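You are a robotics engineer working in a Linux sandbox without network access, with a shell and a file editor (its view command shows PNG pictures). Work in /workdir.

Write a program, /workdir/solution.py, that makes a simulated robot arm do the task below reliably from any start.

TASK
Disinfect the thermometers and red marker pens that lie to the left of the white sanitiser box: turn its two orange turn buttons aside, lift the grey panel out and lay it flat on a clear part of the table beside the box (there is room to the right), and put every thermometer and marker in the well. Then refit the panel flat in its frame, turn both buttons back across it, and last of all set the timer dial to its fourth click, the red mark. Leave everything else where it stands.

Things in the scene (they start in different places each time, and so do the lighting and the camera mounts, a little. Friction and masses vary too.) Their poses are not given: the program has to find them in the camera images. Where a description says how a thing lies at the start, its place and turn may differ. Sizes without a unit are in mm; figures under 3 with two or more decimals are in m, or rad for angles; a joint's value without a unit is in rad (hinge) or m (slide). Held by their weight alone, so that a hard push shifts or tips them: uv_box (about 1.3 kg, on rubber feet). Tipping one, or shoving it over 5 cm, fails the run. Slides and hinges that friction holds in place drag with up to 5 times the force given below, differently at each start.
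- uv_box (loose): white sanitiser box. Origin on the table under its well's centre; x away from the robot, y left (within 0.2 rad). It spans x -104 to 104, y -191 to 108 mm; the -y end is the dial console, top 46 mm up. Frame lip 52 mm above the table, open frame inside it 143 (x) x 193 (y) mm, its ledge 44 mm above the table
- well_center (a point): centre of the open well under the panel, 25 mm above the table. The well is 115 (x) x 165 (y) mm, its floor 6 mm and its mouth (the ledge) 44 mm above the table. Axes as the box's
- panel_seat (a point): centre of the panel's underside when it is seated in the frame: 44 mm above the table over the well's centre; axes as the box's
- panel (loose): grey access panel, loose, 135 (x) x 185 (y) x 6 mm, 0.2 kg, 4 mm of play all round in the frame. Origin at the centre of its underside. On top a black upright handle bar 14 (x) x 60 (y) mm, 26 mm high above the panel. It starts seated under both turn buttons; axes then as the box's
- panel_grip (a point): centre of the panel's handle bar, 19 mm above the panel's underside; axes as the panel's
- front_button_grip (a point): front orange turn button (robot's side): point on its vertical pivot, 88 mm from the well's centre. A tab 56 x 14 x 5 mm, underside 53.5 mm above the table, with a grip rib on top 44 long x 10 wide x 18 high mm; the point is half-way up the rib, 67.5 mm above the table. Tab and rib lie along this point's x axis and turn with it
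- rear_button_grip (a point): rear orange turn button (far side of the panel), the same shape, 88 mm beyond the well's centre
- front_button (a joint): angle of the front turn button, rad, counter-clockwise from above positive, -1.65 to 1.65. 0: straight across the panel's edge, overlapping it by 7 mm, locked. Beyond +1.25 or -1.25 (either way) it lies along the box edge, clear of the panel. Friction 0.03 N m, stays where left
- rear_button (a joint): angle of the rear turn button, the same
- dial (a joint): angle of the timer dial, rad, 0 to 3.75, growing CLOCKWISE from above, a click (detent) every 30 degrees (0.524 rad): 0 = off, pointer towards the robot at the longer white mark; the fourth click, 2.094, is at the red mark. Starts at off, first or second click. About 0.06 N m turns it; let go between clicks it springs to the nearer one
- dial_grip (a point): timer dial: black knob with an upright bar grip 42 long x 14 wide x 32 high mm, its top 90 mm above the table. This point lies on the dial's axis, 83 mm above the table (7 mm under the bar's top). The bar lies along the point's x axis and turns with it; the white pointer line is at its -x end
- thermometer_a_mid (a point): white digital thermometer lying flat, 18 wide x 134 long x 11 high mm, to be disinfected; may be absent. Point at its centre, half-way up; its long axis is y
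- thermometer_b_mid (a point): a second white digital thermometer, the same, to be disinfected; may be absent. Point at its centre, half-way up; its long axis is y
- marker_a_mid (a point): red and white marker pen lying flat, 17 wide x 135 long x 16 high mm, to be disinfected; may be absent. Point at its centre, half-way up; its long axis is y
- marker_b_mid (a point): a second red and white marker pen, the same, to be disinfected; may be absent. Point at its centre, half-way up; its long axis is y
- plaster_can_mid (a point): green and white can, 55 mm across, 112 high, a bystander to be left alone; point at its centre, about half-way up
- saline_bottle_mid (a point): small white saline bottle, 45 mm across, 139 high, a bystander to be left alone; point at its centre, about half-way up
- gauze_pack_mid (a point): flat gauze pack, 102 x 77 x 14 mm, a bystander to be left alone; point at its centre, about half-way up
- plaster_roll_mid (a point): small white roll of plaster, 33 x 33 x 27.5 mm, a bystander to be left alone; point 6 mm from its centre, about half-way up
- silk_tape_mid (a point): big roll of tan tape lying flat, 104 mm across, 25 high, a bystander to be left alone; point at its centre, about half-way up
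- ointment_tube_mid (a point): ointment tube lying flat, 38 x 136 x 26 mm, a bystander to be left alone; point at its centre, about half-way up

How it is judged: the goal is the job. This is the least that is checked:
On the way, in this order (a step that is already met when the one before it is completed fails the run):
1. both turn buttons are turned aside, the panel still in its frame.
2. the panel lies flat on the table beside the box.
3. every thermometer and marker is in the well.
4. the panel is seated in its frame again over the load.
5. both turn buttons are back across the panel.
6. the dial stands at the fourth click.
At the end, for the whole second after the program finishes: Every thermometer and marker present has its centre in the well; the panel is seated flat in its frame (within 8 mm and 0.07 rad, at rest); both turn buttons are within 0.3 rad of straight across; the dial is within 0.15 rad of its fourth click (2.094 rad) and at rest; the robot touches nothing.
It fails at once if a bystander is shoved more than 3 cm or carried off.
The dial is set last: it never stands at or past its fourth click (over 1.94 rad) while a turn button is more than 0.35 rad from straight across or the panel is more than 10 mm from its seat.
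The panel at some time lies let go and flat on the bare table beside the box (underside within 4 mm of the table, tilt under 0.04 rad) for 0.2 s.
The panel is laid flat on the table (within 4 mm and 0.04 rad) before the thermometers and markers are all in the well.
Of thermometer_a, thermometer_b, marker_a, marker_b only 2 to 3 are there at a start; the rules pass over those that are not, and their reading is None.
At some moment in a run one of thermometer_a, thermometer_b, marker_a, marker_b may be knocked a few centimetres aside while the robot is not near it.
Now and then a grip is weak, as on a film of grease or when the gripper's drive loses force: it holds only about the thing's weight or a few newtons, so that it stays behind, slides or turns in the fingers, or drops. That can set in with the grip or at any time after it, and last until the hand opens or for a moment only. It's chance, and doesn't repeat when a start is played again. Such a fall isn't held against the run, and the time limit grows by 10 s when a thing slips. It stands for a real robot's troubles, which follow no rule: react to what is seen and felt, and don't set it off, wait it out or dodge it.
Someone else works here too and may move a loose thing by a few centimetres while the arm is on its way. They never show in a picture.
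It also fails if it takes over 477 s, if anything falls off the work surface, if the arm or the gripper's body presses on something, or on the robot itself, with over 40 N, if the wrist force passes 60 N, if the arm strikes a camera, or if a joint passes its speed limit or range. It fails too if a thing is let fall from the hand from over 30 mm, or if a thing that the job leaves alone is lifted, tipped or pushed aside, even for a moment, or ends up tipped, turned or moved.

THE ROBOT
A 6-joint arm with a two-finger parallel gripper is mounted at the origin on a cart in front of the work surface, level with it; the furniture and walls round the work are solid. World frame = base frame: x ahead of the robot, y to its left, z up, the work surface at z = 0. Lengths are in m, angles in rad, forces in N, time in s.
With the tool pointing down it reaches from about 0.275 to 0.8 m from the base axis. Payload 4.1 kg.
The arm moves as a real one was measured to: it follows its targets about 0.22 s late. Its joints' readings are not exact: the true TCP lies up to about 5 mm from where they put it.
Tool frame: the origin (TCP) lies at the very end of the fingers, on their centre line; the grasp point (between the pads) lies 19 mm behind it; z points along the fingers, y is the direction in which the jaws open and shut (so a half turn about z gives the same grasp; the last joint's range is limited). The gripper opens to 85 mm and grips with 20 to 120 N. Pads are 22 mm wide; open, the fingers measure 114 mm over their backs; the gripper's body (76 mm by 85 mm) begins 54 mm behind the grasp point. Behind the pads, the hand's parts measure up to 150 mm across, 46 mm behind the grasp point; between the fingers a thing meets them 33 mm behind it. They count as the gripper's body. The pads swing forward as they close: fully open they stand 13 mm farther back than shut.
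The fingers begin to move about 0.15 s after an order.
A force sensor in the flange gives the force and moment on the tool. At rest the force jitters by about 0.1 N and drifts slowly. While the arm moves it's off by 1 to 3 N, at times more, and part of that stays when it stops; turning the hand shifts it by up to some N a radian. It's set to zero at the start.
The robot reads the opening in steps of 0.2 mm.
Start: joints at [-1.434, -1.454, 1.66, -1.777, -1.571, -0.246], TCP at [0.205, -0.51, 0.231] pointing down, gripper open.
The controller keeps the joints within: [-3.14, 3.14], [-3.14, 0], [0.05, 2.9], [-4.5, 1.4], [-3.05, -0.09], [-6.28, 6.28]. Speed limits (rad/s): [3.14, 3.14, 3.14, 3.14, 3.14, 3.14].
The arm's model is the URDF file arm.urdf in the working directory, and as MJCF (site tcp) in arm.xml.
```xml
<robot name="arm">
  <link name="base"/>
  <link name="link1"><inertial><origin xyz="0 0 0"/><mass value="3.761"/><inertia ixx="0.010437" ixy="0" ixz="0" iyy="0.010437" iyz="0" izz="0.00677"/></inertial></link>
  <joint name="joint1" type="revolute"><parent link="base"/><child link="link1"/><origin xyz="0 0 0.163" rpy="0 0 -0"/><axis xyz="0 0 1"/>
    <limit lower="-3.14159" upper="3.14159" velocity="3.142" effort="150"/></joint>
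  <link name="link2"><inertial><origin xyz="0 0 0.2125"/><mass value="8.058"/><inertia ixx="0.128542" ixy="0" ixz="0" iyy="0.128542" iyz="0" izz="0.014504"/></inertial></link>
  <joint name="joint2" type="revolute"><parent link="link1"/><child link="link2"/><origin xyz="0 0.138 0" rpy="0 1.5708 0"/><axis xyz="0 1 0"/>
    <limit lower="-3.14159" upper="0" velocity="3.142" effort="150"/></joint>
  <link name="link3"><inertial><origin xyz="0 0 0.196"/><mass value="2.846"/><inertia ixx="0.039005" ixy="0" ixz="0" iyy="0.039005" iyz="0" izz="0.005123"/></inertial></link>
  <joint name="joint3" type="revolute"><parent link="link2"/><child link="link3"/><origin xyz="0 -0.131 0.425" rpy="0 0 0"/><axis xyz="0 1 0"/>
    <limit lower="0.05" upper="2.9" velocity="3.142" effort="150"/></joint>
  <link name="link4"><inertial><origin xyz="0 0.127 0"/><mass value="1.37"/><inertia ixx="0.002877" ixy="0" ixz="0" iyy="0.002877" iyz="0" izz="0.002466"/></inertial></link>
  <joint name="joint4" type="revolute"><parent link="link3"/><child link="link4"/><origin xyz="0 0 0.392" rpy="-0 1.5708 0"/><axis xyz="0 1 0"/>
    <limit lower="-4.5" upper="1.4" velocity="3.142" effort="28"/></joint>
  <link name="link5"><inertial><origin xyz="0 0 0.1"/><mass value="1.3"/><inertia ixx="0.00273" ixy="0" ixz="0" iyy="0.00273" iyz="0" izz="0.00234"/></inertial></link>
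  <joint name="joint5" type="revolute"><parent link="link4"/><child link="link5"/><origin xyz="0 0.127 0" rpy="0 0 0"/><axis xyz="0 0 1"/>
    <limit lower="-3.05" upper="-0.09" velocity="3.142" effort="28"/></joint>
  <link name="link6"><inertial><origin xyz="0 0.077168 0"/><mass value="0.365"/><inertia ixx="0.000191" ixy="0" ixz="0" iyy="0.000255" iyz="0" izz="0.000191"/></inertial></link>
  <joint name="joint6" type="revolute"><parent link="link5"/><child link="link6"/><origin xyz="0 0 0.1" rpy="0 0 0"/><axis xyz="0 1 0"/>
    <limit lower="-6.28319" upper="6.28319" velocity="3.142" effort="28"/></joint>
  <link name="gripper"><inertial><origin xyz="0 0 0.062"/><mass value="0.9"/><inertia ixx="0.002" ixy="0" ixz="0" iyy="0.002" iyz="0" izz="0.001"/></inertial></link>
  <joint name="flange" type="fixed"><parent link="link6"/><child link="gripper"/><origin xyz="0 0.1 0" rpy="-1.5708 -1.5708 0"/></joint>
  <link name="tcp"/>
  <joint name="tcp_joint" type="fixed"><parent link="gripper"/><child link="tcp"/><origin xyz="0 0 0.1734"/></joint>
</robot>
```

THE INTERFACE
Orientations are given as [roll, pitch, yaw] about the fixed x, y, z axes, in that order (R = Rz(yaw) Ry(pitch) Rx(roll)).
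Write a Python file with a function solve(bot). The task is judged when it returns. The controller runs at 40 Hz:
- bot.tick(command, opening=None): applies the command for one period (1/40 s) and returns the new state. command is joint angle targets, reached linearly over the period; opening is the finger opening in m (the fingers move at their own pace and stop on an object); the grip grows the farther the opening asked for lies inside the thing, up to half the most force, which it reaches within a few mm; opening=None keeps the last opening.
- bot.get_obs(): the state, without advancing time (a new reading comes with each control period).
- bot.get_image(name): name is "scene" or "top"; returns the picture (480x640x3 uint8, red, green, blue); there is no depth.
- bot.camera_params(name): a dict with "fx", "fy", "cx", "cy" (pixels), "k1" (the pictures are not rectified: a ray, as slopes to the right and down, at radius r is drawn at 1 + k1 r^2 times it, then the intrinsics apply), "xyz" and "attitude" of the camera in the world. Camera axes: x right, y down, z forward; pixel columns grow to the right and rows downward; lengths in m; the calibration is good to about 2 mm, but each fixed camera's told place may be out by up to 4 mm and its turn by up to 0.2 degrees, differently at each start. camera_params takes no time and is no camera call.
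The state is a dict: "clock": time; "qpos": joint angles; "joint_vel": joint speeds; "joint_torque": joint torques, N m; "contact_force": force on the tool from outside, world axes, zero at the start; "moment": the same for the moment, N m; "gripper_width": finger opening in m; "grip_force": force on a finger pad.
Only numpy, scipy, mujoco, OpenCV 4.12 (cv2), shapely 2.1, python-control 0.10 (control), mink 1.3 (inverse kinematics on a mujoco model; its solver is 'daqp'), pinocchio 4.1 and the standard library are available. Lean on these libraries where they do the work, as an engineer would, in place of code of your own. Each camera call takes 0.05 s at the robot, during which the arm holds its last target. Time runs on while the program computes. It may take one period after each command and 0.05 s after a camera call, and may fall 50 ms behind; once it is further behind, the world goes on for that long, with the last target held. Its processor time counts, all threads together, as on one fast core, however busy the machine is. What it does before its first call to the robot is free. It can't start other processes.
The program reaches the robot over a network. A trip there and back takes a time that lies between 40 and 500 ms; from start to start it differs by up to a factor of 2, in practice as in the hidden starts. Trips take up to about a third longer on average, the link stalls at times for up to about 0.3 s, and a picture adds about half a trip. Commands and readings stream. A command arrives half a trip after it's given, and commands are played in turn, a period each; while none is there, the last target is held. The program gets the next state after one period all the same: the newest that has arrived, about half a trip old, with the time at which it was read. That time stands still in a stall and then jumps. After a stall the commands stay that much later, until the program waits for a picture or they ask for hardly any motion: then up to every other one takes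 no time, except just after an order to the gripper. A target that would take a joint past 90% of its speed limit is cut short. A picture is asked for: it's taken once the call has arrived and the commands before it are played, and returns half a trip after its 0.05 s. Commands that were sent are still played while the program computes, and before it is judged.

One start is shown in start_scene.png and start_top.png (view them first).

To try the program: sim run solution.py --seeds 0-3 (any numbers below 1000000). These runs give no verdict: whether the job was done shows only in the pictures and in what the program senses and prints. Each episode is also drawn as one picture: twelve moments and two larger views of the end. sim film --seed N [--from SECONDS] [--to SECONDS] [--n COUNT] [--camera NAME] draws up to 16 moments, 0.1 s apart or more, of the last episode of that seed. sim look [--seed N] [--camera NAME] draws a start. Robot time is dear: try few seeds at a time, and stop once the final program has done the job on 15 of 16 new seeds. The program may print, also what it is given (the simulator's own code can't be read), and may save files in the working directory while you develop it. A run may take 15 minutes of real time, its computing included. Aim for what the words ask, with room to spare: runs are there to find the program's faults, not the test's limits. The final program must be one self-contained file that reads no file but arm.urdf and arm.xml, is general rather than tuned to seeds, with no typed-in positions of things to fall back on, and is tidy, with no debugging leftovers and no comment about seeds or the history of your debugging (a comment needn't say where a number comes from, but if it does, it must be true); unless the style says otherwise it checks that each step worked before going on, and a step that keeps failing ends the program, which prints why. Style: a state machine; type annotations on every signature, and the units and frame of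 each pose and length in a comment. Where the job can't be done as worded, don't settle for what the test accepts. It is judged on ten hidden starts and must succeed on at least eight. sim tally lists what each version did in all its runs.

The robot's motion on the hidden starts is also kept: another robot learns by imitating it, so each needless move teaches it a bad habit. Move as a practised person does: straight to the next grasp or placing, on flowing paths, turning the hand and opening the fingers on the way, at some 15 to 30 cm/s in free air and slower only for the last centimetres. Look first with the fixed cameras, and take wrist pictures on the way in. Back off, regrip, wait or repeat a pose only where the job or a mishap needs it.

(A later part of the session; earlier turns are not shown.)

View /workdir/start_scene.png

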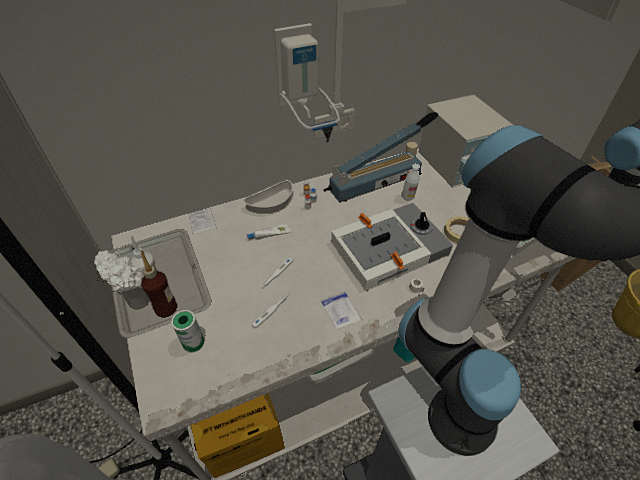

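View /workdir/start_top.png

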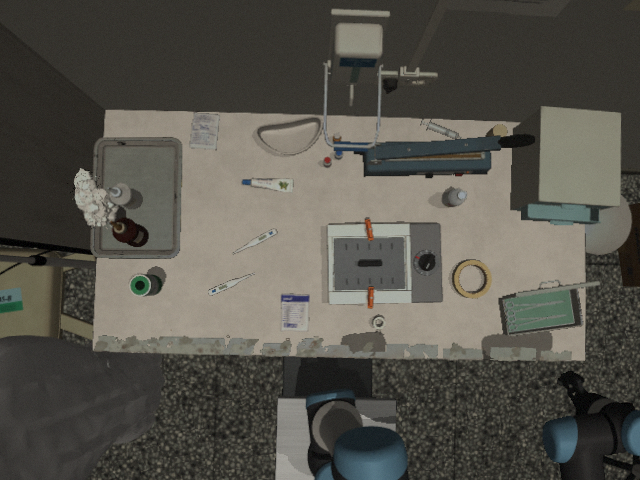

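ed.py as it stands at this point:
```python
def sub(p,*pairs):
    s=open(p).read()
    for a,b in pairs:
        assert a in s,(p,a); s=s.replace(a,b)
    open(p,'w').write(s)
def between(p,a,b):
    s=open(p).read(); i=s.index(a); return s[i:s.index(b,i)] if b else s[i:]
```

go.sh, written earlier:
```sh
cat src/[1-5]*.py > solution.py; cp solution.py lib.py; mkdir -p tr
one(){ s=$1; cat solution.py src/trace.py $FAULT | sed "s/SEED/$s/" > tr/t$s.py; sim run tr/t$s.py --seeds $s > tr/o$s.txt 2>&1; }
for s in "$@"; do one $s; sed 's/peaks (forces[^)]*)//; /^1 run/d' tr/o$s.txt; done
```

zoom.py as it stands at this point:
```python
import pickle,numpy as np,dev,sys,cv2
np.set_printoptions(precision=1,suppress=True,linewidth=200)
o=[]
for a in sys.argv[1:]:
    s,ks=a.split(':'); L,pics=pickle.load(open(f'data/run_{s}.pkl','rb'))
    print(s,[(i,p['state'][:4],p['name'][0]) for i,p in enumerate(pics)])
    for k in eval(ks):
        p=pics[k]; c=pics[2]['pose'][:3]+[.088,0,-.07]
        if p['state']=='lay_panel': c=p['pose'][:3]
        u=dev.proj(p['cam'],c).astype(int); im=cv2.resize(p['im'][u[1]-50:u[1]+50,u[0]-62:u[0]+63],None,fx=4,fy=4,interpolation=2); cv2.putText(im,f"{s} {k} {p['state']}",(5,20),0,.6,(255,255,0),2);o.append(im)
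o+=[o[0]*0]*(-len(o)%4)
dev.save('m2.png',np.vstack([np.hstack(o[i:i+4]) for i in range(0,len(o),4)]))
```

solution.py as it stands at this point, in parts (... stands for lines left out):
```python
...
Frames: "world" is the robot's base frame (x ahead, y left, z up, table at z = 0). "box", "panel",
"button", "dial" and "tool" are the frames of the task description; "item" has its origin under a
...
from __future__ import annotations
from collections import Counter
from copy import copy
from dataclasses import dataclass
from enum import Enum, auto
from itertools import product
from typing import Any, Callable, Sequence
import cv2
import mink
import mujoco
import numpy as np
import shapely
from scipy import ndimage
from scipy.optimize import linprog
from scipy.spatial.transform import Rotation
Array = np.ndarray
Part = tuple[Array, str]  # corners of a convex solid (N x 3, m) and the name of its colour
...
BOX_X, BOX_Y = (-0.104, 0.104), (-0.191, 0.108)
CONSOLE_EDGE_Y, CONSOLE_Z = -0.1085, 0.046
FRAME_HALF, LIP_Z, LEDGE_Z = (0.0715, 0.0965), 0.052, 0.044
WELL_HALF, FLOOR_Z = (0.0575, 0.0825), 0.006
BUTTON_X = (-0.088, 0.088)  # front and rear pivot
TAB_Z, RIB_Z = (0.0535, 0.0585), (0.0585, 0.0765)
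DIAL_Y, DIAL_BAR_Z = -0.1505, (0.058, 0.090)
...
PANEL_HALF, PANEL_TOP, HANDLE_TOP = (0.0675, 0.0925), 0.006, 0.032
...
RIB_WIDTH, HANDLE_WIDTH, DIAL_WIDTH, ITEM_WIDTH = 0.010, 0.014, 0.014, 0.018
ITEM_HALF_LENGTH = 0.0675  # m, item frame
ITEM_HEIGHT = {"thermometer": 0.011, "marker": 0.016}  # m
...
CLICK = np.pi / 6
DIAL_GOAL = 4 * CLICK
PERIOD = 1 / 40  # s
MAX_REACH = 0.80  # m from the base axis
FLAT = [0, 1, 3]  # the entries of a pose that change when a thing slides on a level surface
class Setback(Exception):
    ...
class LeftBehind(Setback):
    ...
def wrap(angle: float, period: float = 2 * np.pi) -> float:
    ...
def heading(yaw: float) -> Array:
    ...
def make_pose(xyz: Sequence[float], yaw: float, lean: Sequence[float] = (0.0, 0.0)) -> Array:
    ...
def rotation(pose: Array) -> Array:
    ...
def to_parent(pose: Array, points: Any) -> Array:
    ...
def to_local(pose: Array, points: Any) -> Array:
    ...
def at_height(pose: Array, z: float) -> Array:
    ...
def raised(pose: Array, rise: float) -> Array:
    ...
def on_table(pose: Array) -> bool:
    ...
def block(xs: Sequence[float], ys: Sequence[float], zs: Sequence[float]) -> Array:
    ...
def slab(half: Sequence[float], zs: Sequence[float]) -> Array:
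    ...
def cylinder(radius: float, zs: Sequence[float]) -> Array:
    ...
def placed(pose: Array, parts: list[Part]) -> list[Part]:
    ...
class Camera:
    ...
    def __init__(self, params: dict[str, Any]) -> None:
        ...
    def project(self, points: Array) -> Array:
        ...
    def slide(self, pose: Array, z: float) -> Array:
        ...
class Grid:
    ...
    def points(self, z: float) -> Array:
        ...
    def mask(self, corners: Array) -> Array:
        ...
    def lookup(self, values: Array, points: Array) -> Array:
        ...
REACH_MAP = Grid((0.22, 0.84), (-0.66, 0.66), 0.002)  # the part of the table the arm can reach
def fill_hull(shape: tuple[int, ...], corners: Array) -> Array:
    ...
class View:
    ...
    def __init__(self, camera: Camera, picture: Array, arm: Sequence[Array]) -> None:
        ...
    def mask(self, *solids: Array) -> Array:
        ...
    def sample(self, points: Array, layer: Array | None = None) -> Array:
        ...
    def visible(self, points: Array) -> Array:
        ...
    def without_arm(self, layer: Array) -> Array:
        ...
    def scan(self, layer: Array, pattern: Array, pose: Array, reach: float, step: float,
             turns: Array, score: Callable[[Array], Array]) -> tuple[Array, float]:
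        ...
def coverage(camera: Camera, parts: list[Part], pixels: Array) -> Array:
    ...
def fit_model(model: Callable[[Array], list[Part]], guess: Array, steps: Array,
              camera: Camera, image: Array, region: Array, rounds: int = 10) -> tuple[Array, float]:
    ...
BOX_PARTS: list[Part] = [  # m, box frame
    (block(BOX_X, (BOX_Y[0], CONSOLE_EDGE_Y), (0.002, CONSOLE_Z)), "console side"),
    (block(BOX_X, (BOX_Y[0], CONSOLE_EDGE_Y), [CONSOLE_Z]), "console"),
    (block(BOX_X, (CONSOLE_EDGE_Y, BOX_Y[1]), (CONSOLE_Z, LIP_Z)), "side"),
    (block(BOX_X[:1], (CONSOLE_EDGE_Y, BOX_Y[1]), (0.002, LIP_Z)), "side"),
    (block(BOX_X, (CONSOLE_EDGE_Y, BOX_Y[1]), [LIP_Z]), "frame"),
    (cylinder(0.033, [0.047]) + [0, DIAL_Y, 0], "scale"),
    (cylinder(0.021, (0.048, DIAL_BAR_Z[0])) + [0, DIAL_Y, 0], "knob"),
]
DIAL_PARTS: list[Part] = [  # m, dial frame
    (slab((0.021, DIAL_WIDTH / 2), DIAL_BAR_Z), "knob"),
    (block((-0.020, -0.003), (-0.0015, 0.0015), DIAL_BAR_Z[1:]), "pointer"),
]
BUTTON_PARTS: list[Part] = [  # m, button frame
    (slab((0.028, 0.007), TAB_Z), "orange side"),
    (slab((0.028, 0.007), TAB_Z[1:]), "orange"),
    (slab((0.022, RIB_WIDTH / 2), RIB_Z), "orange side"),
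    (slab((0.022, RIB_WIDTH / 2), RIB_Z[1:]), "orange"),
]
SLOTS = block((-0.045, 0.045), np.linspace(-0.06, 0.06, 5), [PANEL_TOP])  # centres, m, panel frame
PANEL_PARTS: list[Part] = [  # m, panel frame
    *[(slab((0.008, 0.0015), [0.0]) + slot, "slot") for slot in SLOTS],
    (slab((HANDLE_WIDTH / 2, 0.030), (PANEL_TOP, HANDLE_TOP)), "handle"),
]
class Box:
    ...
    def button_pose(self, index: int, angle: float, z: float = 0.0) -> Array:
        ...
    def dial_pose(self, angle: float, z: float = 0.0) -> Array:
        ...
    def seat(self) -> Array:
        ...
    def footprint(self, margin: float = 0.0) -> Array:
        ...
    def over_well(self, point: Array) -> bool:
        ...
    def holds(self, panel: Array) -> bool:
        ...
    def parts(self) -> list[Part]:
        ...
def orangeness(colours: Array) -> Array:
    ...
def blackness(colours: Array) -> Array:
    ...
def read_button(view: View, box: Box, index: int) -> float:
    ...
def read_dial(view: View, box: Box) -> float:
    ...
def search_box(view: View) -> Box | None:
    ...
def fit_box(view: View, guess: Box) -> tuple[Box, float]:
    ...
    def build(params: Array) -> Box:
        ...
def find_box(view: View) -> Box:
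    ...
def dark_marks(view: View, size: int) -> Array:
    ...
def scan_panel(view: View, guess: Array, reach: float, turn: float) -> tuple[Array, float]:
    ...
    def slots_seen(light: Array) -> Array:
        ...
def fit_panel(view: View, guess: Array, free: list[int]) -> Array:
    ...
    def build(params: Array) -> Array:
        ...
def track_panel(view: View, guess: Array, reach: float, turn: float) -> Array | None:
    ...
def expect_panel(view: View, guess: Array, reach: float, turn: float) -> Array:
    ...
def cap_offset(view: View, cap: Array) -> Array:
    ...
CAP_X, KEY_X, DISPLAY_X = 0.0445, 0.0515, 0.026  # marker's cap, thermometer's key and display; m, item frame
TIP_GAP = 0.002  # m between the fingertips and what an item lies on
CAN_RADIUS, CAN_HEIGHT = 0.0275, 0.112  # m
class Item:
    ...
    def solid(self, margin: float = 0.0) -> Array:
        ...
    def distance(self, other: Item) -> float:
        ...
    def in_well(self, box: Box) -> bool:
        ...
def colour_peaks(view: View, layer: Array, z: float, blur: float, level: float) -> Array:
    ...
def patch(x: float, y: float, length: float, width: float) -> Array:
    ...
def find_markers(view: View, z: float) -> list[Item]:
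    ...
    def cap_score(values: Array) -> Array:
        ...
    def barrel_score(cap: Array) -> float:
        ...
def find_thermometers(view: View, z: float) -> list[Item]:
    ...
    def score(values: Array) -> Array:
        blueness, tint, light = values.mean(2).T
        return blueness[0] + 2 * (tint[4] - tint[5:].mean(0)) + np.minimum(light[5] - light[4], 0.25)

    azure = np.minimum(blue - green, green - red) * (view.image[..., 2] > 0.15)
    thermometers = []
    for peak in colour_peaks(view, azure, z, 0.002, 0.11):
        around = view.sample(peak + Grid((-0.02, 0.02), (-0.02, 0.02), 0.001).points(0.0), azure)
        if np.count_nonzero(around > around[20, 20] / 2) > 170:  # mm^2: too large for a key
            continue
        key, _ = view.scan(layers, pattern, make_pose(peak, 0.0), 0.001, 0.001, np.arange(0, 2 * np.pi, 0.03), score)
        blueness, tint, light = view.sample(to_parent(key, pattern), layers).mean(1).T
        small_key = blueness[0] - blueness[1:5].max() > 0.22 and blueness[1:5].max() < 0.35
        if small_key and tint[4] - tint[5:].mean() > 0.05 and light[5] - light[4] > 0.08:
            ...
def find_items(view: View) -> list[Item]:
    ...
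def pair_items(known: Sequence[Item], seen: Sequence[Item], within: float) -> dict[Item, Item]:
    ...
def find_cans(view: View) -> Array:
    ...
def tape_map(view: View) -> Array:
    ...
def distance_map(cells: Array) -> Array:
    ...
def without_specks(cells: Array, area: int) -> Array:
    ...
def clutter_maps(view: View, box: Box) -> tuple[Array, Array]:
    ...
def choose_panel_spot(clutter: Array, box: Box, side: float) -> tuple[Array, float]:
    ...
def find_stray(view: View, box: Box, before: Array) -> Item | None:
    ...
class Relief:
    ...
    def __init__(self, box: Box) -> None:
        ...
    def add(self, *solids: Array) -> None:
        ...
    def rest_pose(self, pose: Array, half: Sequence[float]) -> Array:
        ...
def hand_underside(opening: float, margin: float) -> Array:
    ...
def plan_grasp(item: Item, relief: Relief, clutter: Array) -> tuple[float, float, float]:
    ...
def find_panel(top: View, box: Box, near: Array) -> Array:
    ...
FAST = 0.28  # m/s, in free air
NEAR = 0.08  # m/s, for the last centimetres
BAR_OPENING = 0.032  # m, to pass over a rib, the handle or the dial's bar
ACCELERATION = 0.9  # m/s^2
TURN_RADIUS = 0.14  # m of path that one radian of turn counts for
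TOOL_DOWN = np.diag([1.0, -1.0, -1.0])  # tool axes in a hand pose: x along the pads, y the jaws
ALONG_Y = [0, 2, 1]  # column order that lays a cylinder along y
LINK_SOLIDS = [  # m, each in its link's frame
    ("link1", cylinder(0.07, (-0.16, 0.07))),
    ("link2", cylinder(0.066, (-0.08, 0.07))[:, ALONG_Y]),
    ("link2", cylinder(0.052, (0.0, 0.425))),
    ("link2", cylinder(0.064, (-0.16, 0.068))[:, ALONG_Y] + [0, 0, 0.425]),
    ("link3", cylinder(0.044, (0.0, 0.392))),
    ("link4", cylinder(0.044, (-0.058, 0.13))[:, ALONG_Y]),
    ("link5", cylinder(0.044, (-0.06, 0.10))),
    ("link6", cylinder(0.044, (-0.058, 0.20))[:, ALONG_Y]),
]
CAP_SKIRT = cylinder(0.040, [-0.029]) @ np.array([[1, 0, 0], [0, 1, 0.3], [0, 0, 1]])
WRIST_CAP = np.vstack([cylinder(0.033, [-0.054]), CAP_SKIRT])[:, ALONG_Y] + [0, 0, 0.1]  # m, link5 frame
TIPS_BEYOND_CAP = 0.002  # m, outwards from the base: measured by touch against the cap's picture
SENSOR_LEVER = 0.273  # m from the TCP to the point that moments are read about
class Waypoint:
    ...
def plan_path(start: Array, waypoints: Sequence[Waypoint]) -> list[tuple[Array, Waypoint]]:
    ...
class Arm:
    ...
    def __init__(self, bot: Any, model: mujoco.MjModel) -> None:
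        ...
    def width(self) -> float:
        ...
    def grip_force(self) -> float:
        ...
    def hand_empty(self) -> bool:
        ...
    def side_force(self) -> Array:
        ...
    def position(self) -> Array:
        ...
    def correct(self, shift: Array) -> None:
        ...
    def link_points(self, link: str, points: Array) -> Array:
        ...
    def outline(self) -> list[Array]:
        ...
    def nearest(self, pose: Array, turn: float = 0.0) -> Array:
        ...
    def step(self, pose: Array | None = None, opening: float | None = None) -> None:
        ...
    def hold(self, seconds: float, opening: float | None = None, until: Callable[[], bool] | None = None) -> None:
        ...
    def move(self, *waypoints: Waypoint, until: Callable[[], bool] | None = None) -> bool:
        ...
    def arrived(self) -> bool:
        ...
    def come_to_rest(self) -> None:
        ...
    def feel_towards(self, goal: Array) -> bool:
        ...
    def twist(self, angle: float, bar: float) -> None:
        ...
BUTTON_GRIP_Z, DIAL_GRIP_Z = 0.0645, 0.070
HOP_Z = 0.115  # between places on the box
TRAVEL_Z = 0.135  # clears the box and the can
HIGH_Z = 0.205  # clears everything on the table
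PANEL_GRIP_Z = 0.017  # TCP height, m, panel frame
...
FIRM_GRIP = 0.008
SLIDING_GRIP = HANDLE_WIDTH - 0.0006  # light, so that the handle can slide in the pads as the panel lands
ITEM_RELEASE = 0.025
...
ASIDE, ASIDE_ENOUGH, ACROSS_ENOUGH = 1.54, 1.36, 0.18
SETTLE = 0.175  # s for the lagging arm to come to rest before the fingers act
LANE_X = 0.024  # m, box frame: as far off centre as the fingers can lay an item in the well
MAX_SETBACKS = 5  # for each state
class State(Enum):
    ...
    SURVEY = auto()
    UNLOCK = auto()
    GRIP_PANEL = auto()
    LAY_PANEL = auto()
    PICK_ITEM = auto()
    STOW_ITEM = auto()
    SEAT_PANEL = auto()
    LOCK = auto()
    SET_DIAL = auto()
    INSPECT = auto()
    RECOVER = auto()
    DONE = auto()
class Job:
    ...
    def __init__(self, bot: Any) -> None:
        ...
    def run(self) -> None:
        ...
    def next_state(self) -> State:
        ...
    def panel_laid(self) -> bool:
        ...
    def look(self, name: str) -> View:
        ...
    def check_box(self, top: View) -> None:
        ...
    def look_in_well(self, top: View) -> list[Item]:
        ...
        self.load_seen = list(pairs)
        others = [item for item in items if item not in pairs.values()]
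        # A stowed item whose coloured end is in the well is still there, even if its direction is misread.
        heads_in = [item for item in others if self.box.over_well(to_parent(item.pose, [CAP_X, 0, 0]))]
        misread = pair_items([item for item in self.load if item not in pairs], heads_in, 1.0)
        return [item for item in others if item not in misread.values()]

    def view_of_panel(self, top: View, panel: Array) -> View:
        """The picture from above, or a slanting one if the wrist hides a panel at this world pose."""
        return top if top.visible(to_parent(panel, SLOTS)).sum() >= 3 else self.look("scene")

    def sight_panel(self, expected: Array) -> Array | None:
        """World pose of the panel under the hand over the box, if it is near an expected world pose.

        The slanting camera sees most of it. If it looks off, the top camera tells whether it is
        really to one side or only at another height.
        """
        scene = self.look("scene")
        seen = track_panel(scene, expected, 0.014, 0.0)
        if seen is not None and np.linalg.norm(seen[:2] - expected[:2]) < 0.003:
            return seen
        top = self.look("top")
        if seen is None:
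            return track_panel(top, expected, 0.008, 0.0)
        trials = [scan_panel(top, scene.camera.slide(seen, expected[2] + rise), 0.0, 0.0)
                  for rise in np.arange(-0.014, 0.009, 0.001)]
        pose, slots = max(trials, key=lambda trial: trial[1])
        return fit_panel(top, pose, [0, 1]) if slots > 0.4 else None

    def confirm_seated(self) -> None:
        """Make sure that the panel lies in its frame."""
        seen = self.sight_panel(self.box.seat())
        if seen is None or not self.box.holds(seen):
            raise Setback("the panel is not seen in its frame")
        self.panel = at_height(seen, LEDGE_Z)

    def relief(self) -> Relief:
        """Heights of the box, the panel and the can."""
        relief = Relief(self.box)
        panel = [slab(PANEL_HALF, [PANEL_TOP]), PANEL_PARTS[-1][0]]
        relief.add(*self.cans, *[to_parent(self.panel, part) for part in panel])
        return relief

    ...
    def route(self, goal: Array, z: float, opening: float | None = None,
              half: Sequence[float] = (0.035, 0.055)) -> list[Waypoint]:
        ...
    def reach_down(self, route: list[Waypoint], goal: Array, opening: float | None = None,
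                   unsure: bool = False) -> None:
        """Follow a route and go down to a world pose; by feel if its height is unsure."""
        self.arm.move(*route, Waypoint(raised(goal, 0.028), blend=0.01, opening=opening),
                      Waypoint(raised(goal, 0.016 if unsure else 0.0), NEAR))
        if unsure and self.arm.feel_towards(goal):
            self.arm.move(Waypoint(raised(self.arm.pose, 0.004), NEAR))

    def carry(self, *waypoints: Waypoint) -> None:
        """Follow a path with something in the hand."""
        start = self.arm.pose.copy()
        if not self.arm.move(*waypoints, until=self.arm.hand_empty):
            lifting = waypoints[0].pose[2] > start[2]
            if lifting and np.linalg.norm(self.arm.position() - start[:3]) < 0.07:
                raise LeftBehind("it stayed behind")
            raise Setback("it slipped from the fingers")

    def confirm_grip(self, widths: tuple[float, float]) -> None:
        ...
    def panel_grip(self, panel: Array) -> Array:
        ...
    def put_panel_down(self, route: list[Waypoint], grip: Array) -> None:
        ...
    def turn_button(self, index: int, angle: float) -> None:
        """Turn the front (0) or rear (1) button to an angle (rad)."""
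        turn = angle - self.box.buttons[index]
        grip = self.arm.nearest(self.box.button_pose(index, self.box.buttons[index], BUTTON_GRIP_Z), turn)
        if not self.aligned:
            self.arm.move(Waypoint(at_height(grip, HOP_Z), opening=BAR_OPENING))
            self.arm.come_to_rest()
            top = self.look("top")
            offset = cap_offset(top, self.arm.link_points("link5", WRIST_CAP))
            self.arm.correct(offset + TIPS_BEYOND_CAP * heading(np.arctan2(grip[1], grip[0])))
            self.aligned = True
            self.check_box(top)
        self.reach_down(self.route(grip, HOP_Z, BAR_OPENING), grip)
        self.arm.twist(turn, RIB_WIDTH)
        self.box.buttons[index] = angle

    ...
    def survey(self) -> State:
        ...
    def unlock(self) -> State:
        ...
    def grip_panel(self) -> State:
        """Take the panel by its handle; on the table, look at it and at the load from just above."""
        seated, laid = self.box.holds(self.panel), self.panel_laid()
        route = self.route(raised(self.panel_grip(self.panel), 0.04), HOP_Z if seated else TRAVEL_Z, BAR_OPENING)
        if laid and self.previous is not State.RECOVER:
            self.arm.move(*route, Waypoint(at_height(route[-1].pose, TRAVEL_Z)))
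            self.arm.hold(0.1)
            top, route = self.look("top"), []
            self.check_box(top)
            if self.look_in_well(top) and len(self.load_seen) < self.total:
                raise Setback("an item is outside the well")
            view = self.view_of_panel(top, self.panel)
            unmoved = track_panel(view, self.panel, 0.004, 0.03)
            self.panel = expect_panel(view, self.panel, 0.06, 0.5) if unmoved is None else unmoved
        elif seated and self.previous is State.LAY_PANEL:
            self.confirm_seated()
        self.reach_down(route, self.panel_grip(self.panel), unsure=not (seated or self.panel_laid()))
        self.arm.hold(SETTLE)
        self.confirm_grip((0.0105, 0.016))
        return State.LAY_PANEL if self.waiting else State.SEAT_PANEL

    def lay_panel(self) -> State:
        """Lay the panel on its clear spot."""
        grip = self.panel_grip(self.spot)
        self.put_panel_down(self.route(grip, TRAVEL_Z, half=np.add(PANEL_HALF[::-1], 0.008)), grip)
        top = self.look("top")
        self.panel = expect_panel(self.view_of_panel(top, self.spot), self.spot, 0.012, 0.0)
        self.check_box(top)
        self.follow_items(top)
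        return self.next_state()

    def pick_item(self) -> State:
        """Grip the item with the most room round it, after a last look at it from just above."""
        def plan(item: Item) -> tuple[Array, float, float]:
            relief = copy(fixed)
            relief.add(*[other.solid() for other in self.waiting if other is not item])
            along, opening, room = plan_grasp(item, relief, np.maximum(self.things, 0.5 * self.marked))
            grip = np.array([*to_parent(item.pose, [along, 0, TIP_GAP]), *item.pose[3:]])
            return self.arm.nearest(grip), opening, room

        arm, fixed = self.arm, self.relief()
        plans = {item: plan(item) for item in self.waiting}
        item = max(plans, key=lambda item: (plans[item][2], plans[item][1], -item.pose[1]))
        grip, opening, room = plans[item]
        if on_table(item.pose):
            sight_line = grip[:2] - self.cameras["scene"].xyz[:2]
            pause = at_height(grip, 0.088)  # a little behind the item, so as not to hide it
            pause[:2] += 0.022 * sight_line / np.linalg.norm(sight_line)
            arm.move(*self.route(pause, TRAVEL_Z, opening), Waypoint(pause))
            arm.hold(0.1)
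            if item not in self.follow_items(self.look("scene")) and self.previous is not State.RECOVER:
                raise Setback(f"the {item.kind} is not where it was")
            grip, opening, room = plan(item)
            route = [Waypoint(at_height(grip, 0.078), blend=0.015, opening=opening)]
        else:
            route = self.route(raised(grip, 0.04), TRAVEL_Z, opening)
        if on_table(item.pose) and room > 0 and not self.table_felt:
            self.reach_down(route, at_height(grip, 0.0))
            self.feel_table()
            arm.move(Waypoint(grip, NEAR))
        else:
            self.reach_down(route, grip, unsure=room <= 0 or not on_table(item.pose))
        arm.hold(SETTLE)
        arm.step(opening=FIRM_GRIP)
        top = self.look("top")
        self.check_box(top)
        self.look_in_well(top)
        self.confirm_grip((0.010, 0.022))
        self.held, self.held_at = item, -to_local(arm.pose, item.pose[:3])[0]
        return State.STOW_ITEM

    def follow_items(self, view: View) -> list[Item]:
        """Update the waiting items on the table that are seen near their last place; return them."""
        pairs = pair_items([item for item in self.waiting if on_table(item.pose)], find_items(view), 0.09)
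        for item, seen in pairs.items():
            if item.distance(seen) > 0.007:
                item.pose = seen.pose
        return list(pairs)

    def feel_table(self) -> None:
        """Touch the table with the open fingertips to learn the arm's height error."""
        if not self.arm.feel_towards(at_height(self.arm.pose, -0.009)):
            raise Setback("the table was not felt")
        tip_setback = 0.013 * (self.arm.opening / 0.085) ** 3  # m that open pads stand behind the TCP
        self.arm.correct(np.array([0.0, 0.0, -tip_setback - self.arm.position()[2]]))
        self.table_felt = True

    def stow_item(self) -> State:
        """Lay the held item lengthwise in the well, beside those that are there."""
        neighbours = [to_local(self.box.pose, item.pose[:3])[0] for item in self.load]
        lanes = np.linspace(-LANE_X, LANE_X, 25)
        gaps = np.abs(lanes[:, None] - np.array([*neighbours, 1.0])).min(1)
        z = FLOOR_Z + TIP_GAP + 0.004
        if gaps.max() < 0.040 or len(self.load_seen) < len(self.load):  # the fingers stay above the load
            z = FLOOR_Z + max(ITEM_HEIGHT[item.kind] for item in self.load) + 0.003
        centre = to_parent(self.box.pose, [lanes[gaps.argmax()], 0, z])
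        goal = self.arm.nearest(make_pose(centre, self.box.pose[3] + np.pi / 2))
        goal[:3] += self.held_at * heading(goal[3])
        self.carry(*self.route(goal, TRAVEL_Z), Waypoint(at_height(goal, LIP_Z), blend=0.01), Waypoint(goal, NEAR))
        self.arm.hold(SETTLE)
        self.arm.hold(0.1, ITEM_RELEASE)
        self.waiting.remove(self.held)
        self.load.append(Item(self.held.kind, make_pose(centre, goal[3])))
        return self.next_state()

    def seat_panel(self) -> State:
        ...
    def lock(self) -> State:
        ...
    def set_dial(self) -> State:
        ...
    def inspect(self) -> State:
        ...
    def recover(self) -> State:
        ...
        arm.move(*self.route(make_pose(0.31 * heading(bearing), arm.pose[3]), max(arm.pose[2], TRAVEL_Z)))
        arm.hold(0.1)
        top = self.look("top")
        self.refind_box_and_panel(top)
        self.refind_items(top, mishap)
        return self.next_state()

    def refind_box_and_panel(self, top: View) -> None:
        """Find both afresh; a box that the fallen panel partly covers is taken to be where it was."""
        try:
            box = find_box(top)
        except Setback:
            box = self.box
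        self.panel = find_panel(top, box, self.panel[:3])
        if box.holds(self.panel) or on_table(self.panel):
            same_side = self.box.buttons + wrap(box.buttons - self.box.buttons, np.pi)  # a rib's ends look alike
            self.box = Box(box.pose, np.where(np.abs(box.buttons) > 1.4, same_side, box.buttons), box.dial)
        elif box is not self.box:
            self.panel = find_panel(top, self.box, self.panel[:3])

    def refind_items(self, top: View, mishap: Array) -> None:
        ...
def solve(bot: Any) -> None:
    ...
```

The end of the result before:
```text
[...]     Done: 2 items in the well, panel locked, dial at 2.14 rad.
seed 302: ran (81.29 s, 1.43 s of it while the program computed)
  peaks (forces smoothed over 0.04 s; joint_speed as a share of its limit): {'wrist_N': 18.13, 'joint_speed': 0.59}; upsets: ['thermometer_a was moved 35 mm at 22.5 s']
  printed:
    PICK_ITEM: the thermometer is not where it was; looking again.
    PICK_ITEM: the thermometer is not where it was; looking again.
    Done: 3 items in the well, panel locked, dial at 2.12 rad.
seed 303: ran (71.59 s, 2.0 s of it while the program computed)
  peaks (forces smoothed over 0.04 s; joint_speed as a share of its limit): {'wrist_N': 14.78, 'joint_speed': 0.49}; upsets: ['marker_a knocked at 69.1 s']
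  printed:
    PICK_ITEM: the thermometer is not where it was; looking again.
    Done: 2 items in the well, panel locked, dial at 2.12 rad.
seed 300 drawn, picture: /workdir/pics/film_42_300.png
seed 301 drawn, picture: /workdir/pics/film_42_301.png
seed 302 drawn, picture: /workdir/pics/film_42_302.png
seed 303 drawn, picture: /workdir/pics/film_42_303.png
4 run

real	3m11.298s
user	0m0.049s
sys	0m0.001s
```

```bash
cd /workdir; cat > src/stop.py <<'E'
_n=[0,'']
def FAULT(j,state,st):
    if state=='recover' and _n[1]!=state:
        _n[0]+=1
        if _n[0]>=(2 if SEED==302 else 1): raise RuntimeError('stop')
    _n[1]=state
E
FAULT=src/stop.py bash go.sh 301 302 303 | grep -E "seed|survey|looking"; python3 - <<'E'
import pickle,dev
import lib
src=open('lib.py').read().replace("        if np.count_nonzero(around","        print('   peak',peak[:2],np.count_nonzero(around > around[20, 20] / 2),around[20,20])\n        if np.count_nonzero(around").replace("        small_key =","        print('      ',blueness,tint,light[5]-light[4])\n        small_key =")
open('lib2.py','w').write(src)
from lib2 import *
np.set_printoptions(precision=2,suppress=True,linewidth=220)
o=[]
for s in (301,302,303):
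    L,pics=pickle.load(open(f'data/run_{s}.pkl','rb'))
    for k,p in enumerate(pics):
        if k==len(pics)-1 or pics[k+1]['state']=='recover':
            v=View(Camera(p['cam']),p['im'],p['outline']); print(s,k,p['state'],p['name'],p['pose'])
            if s==301: g=make_pose(p['pose'][:3]-[0,0,.017],p['pose'][3]+np.pi/2); print(scan_panel(v,g,.012,0),v.visible(to_parent(g,SLOTS)))
            else: find_thermometers(v,.01)
            u=dev.proj(p['cam'],p['pose'][:3]*[1,1,0]).astype(int); im=p['im'].copy(); im[~v.seen,0]=150; o.append(cv2.resize(im[u[1]-50:u[1]+50,u[0]-50:u[0]+50],None,fx=7,fy=7,interpolation=0))
o+=[o[0]*0]*(len(o)%2)
dev.save('m.png',np.vstack([np.hstack(o[i:i+2]) for i in range(0,len(o),2)]))
E
```

View /workdir/m.png

```text
seed 301: ran (23.79 s, 0.38 s of it while the program computed)
      0.0 survey     F  0.0 err [0. 0. 0.] box [546.  -60.6 172.6] b [14.9  9.8] d 0.84 pan [ 0.4  0.3 44. ] [17.2  0.   0. ] m[ 390.1  236.     0.  3311.6] m[622.  234.3   0.  760. ]
    LAY_PANEL: the panel is not where it should be; looking again.
seed 301 drawn, picture: /workdir/pics/film_43_301.png
seed 302: ran (46.44 s, 1.38 s of it while the program computed)
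      0.0 survey     F  0.0 err [0. 0. 0.] box [526.   15.2  24.9] b [-17.    7.6] d 1.04 pan [-0.9 -1.  44. ] [2.3 0.  0. ] m[ 379.6  259.5    0.  4721.6] t[ 522.2  217.5    0.  1770. ] t[ 574.2  305.2    0.  2640. ]
    PICK_ITEM: the thermometer is not where it was; looking again.
    PICK_ITEM: the thermometer is not where it was; looking again.
seed 302 drawn, picture: /workdir/pics/film_44_302.png
seed 303: ran (25.37 s, 0.72 s of it while the program computed)
      0.0 survey     F  0.0 err [0. 0. 0.] box [577.3  86.1 -93.7] b [-0.3 -6.5] d 0.31 pan [ 0.4 -0.9 44. ] [-9.2  0.   0. ] m[ 507.1  378.     0.  5651.6] t[ 619.9  301.5    0.  1530. ]
    PICK_ITEM: the thermometer is not where it was; looking again.
seed 303 drawn, picture: /workdir/pics/film_45_303.png
301 5 lay_panel scene [ 0.52 -0.43  0.02  1.95  0.    0.  ]
(array([ 0.51, -0.44,  0.  ,  3.52,  0.  ,  0.  ]), 0.0) [False False False False False False False False False False]
302 5 pick_item scene [ 0.54  0.22  0.09 -1.37  0.    0.  ]
   peak [0.5  0.34] 35 0.34860238
       [ 0.75 -0.05 -0.01  0.13 -0.08  0.11  0.06  0.06] [-0.3   0.02  0.01 -0.13  0.06 -0.11 -0.08 -0.07] 0.34665042
   peak [0.51 0.27] 35 0.3111405
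       [ 0.56 -0.    0.    0.12 -0.08 -0.06  0.09  0.02] [-0.26 -0.04 -0.01 -0.12  0.06 -0.01 -0.1  -0.04] 0.023459524
   peak [0.71 0.27] 303 0.38876313
   peak [ 0.78 -0.59] 656 0.1310601
   peak [ 0.84 -0.43] 724 0.22764926
302 11 pick_item scene [ 0.56  0.32  0.09 -0.5   0.    0.  ]
   peak [0.5  0.34] 33 0.3618604
       [ 0.76 -0.05 -0.01  0.13 -0.08 -0.06  0.03  0.06] [-0.31  0.02  0.   -0.13  0.06 -0.01 -0.07 -0.07] 0.06883147
   peak [ 0.84 -0.43] 590 0.22226442
303 5 pick_item scene [ 0.64  0.31  0.09 -1.61  0.    0.  ]
   peak [0.45 0.22] 103 0.19932814
       [ 0.76  0.42  0.31  0.06 -0.01 -0.01 -0.01 -0.02] [-0.62 -0.36 -0.26 -0.04  0.01  0.01  0.01  0.01] 0.4224597
   peak [0.46 0.19] 184 0.14981347
   peak [0.62 0.35] 48 0.2741844
       [ 0.5   0.02  0.04 -0.01  0.   -0.    0.01 -0.  ] [-0.22 -0.01 -0.02  0.    0.    0.   -0.    0.01] 0.23913673
```

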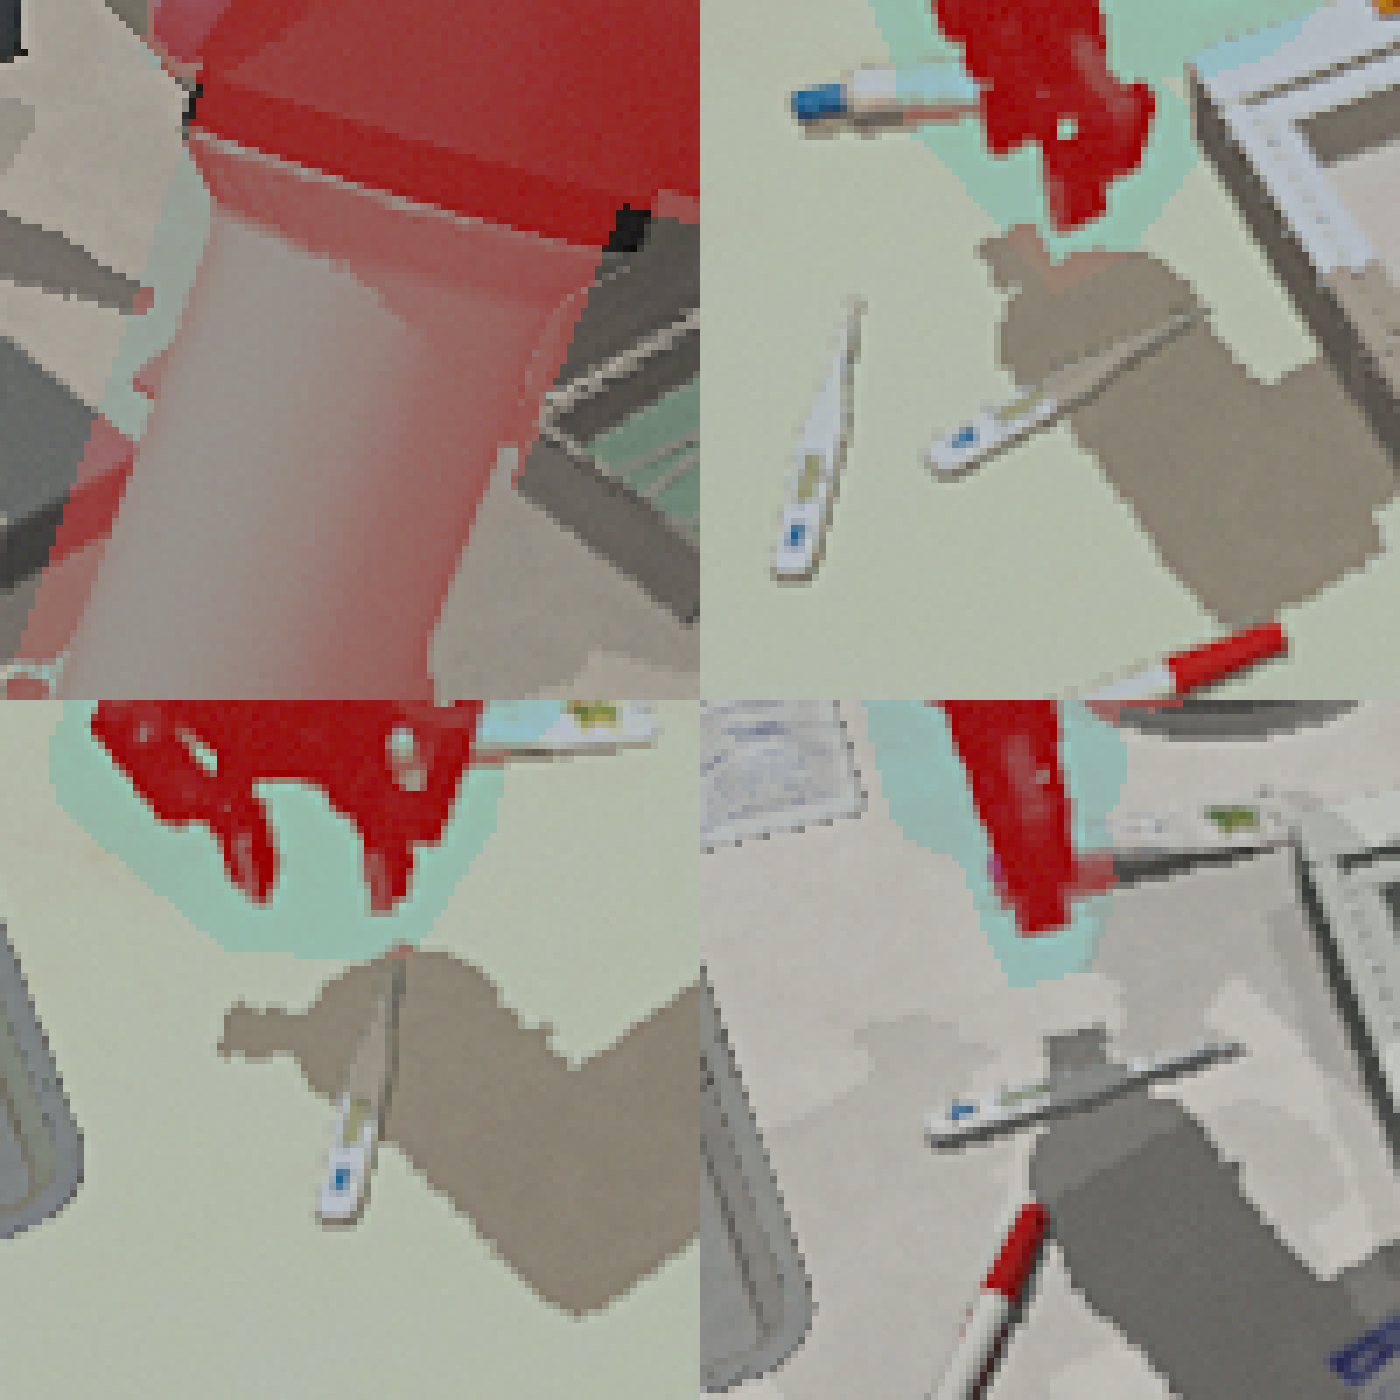

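```bash
cd /workdir; cp solution.py old.py; python3 - <<'E'
from ed import *
sub('src/3_items.py',('return blueness[0] + 2 * (tint[4] - tint[5:].mean(0)) + np.minimum(light[5] - light[4], 0.25)','return blueness[0] + 3 * (tint[4] - tint[5:].mean(0)) + np.minimum(light[5:].max(0) - light[4], 0.2)'),
('light[5] - light[4] > 0.08','light[3:].max() - light[4] > 0.08'))
p='src/5_job.py'
sub(p,(between(p,'    def view_of_panel','    def sight_panel'),'''    def follow_panel(self, view: View) -> None:
        """Update the pose of the panel on the table, which someone may have moved."""
        unmoved = track_panel(view, self.panel, 0.006, 0.03)
        self.panel = expect_panel(view, self.panel, 0.06, 0.5) if unmoved is None else unmoved

    def slots_in_view(self, name: str) -> int:
        """How many of the panel's slots the arm leaves open to one of the cameras."""
        camera = self.cameras[name]
        arm = shapely.union_all([shapely.MultiPoint(camera.project(solid)).convex_hull for solid in self.arm.outline()])
        return int((~shapely.contains_xy(arm, camera.project(to_parent(self.panel, SLOTS)))).sum())

'''),
(between(p,'            view = self.view_of_panel','        elif seated and'),'''            hidden = self.slots_in_view("top") < min(3, self.slots_in_view("scene"))
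            self.follow_panel(self.look("scene") if hidden else top)
'''),
('''        top = self.look("top")
        self.panel = expect_panel(self.view_of_panel(top, self.spot), self.spot, 0.012, 0.0)
''','''        self.panel = self.spot
        top = self.look("top")
'''),('"""Lay the panel on its clear spot."""','"""Lay the panel on its clear spot. The wrist hides it there, so it is looked at before loading."""'),
('''        self.look_in_well(top)
        self.confirm_grip''','''        self.look_in_well(top)
        if self.slots_in_view("top") >= 6:
            self.follow_panel(top)
            if not self.load and not self.panel_laid():
                raise Setback("the panel does not lie on clear table")
        self.confirm_grip'''))
s=between(p,'    def follow_items','    def feel_table');f=between(p,'    def feel_table','    def stow_item');r=between(p,'    def refind_box_and_panel','\n\ndef solve')
sub(p,(s,''),(f,''),('\n'+r,''),('    def follow_panel',s+'    def follow_panel'),('    def carry(',f+'    def carry('),('    def relief(self)',r+'\n    def relief(self)'))
E
cat src/[1-5]*.py > solution.py; cp solution.py lib.py; python3 -m pyflakes solution.py; awk 'length>120' solution.py; tail -22 solution.py
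cat > t6.py <<'E'
import pickle,glob,old,dev
from lib import *
for f in sorted(glob.glob('data/run_*.pkl')):
    L,pics=pickle.load(open(f,'rb'))
    for k,p in enumerate(pics):
        v=View(Camera(p['cam']),p['im'],p['outline']);a=old.find_thermometers(v,.01);b=find_thermometers(v,.01)
        if len(a)!=len(b) or any(abs(wrap(x.pose[3]-y.pose[3]))>.07 for x,y in zip(a,b)): print(f,k,p['state'],p['name'],[x.pose[FLAT].round(2).tolist() for x in a],[x.pose[FLAT].round(2).tolist() for x in b])
E
python3 t6.py; sed -i '/^out=\[\]/,$d' t4.py; cat >> t4.py <<'E'
    j.bot.tick=lambda *a:dict(j.bot.get_obs(),gripper_width=.032,clock=1); j.panel=j.spot
    j.arm.move(Waypoint(make_pose([.5,-.2,.2],0)),Waypoint(at_height(j.panel_grip(j.spot),.135),opening=.032)); print(f'[{s}:{j.slots_in_view("top")},{int(j.panel_laid())}]',end='')
E
OMP_NUM_THREADS=1 python3 t4.py
```

```text

    def recover(self) -> State:
        """Let go, draw back out of the top camera's way and find everything again."""
        arm = self.arm
        mishap = arm.position()  # m, world
        if arm.grip_force > 0.3:
            arm.hold(0.3, arm.width + 0.010)
        bearing = np.arctan2(arm.pose[1], arm.pose[0])  # rad, world
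        if self.previous is State.RECOVER:  # the hand itself may hide what is missing
            bearing = max(bearing - 0.6, -1.2)
        arm.move(*self.route(make_pose(0.31 * heading(bearing), arm.pose[3]), max(arm.pose[2], TRAVEL_Z)))
        arm.hold(0.1)
        top = self.look("top")
        self.refind_box_and_panel(top)
        self.refind_items(top, mishap)
        return self.next_state()


def solve(bot: Any) -> None:
    """Disinfect the thermometers and markers."""
    cv2.setNumThreads(1)
    Job(bot).run()
data/run_13.pkl 7 pick_item scene [[0.39, 0.21, 4.38], [0.36, 0.37, 5.16], [0.57, 0.1, 1.44], [0.86, 0.04, 3.72]] [[0.35, 0.2, 5.4], [0.36, 0.37, 5.16], [0.57, 0.1, 1.44], [0.86, 0.04, 3.72]]
data/run_2.pkl 1 survey scene [[0.55, 0.39, 5.94]] [[0.4, 0.07, 1.14], [0.55, 0.39, 5.94]]
data/run_202.pkl 11 seat_panel scene [[0.4, 0.12, 5.22], [0.86, 0.03, 3.63]] [[0.4, 0.12, 5.22], [0.85, 0.04, 3.96]]
data/run_203.pkl 5 pick_item scene [[0.35, 0.42, 1.95], [0.36, 0.15, 5.37], [0.59, 0.22, 1.38]] [[0.35, 0.42, 1.95], [0.36, 0.15, 5.37], [0.59, 0.22, 1.38], [0.81, 0.06, 4.65]]
data/run_302.pkl 5 pick_item scene [[0.54, 0.32, 2.61]] [[0.54, 0.32, 2.64], [0.52, 0.22, 1.8]]
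data/run_302.pkl 7 pick_item scene [[0.54, 0.32, 2.61]] [[0.54, 0.32, 2.64], [0.52, 0.22, 1.8]]
data/run_302.pkl 11 pick_item scene [] [[0.54, 0.32, 2.61]]
data/run_303.pkl 5 pick_item scene [] [[0.62, 0.3, 1.5]]
0 3 (3, 3) [ 0.56 -0.37 -0.2 ] [(2, 40, 10), (8, 40, 10), (8, 40, 10)] 0.62 0.05
[0:6,1]1 3 (3, 3) [ 0.57 -0.25  0.07] [(2, 40, 10), (2, 40, 10), (8, 40, 10)] 0.57 0.04
[1:5,1]2 3 (4, 3) [ 0.55 -0.42  0.05] [(2, 40, 10), (-13, 40, 10), (8, 40, 10)] 0.63 0.04
[2:6,1]3 3 (3, 3) [ 0.58 -0.36  0.45] [(2, 28, 6), (2, 40, 10), (8, 40, 10)] 0.6 0.05
[3:5,1][4:4,1][5:5,1][6:5,1][7:6,1][8:6,1][9:5,1][10:5,1][11:5,1]12 2 (3, 2) [ 0.54 -0.22 -0.13] [(2, 40, 10), (8, 40, 10)] 0.59 0.03
[12:4,1][13:4,1][14:6,1][15:5,1][16:5,1][17:5,1][18:5,1][19:5,1][100:6,1][101:6,1][102:6,1][103:6,1][104:6,1][105:5,1][106:6,1][107:5,1][108:6,1][109:6,1]110 3 (3, 3) [ 0.48 -0.43  0.28] [(2, 40, 10), (23, 40, 10), (-7, 40, -10)] 0.49 0.04
[110:6,1][111:6,1]112 2 (2, 2) [ 0.54 -0.28 -0.19] [(2, 40, 10), (-2, 34, 6)] 0.5 0.03
[112:5,1][113:4,1][114:5,1]115 3 (3, 3) [0.68 0.1  0.86] [(2, 40, 10), (2, 40, 10), (8, 40, 10)] 0.54 0.04
[115:1,1][116:6,1]117 3 (3, 3) [ 0.53 -0.38 -0.2 ] [(37, 40, -10), (8, 40, 10), (8, 40, 10)] 0.55 0.05
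[117:6,1][118:5,1][119:5,1][120:5,1][121:5,1][122:5,1][123:4,1][124:6,1][125:6,1][126:5,1][127:5,1][128:5,1][129:4,1][130:6,1][131:4,1]132 2 (2, 2) [ 0.57 -0.35  0.74] [(8, 34, -10), (8, 40, 10)] 0.63 0.03
[132:4,1][133:6,1][134:5,1][135:5,1][136:6,1][137:6,1][138:7,1][139:6,1][140:6,1]141 3 (3, 3) [ 0.52 -0.34 -0.15] [(2, 40, 10), (-13, 28, 6), (3, 40, 10)] 0.69 0.05
[141:6,1][142:5,1][143:5,1][144:5,1]145 3 (3, 3) [ 0.55 -0.33 -0.05] [(7, 28, 3), (2, 40, 10), (43, 40, 10)] 0.61 0.05
[145:5,1]146 3 (3, 3) [ 0.43  0.31 -1.11] [(2, 40, 10), (8, 40, 10), (8, 40, 10)] 0.66 0.05
[146:3,1][147:5,1][148:7,1][149:5,1]150 3 (3, 3) [ 0.55 -0.23 -0.02] [(2, 40, 10), (-7, 40, 3), (8, 40, 10)] 0.63 0.05
[150:5,1][151:5,1][152:5,1][153:6,1][154:5,1][155:3,1][156:6,1][157:5,1][158:5,1][159:6,1]
```

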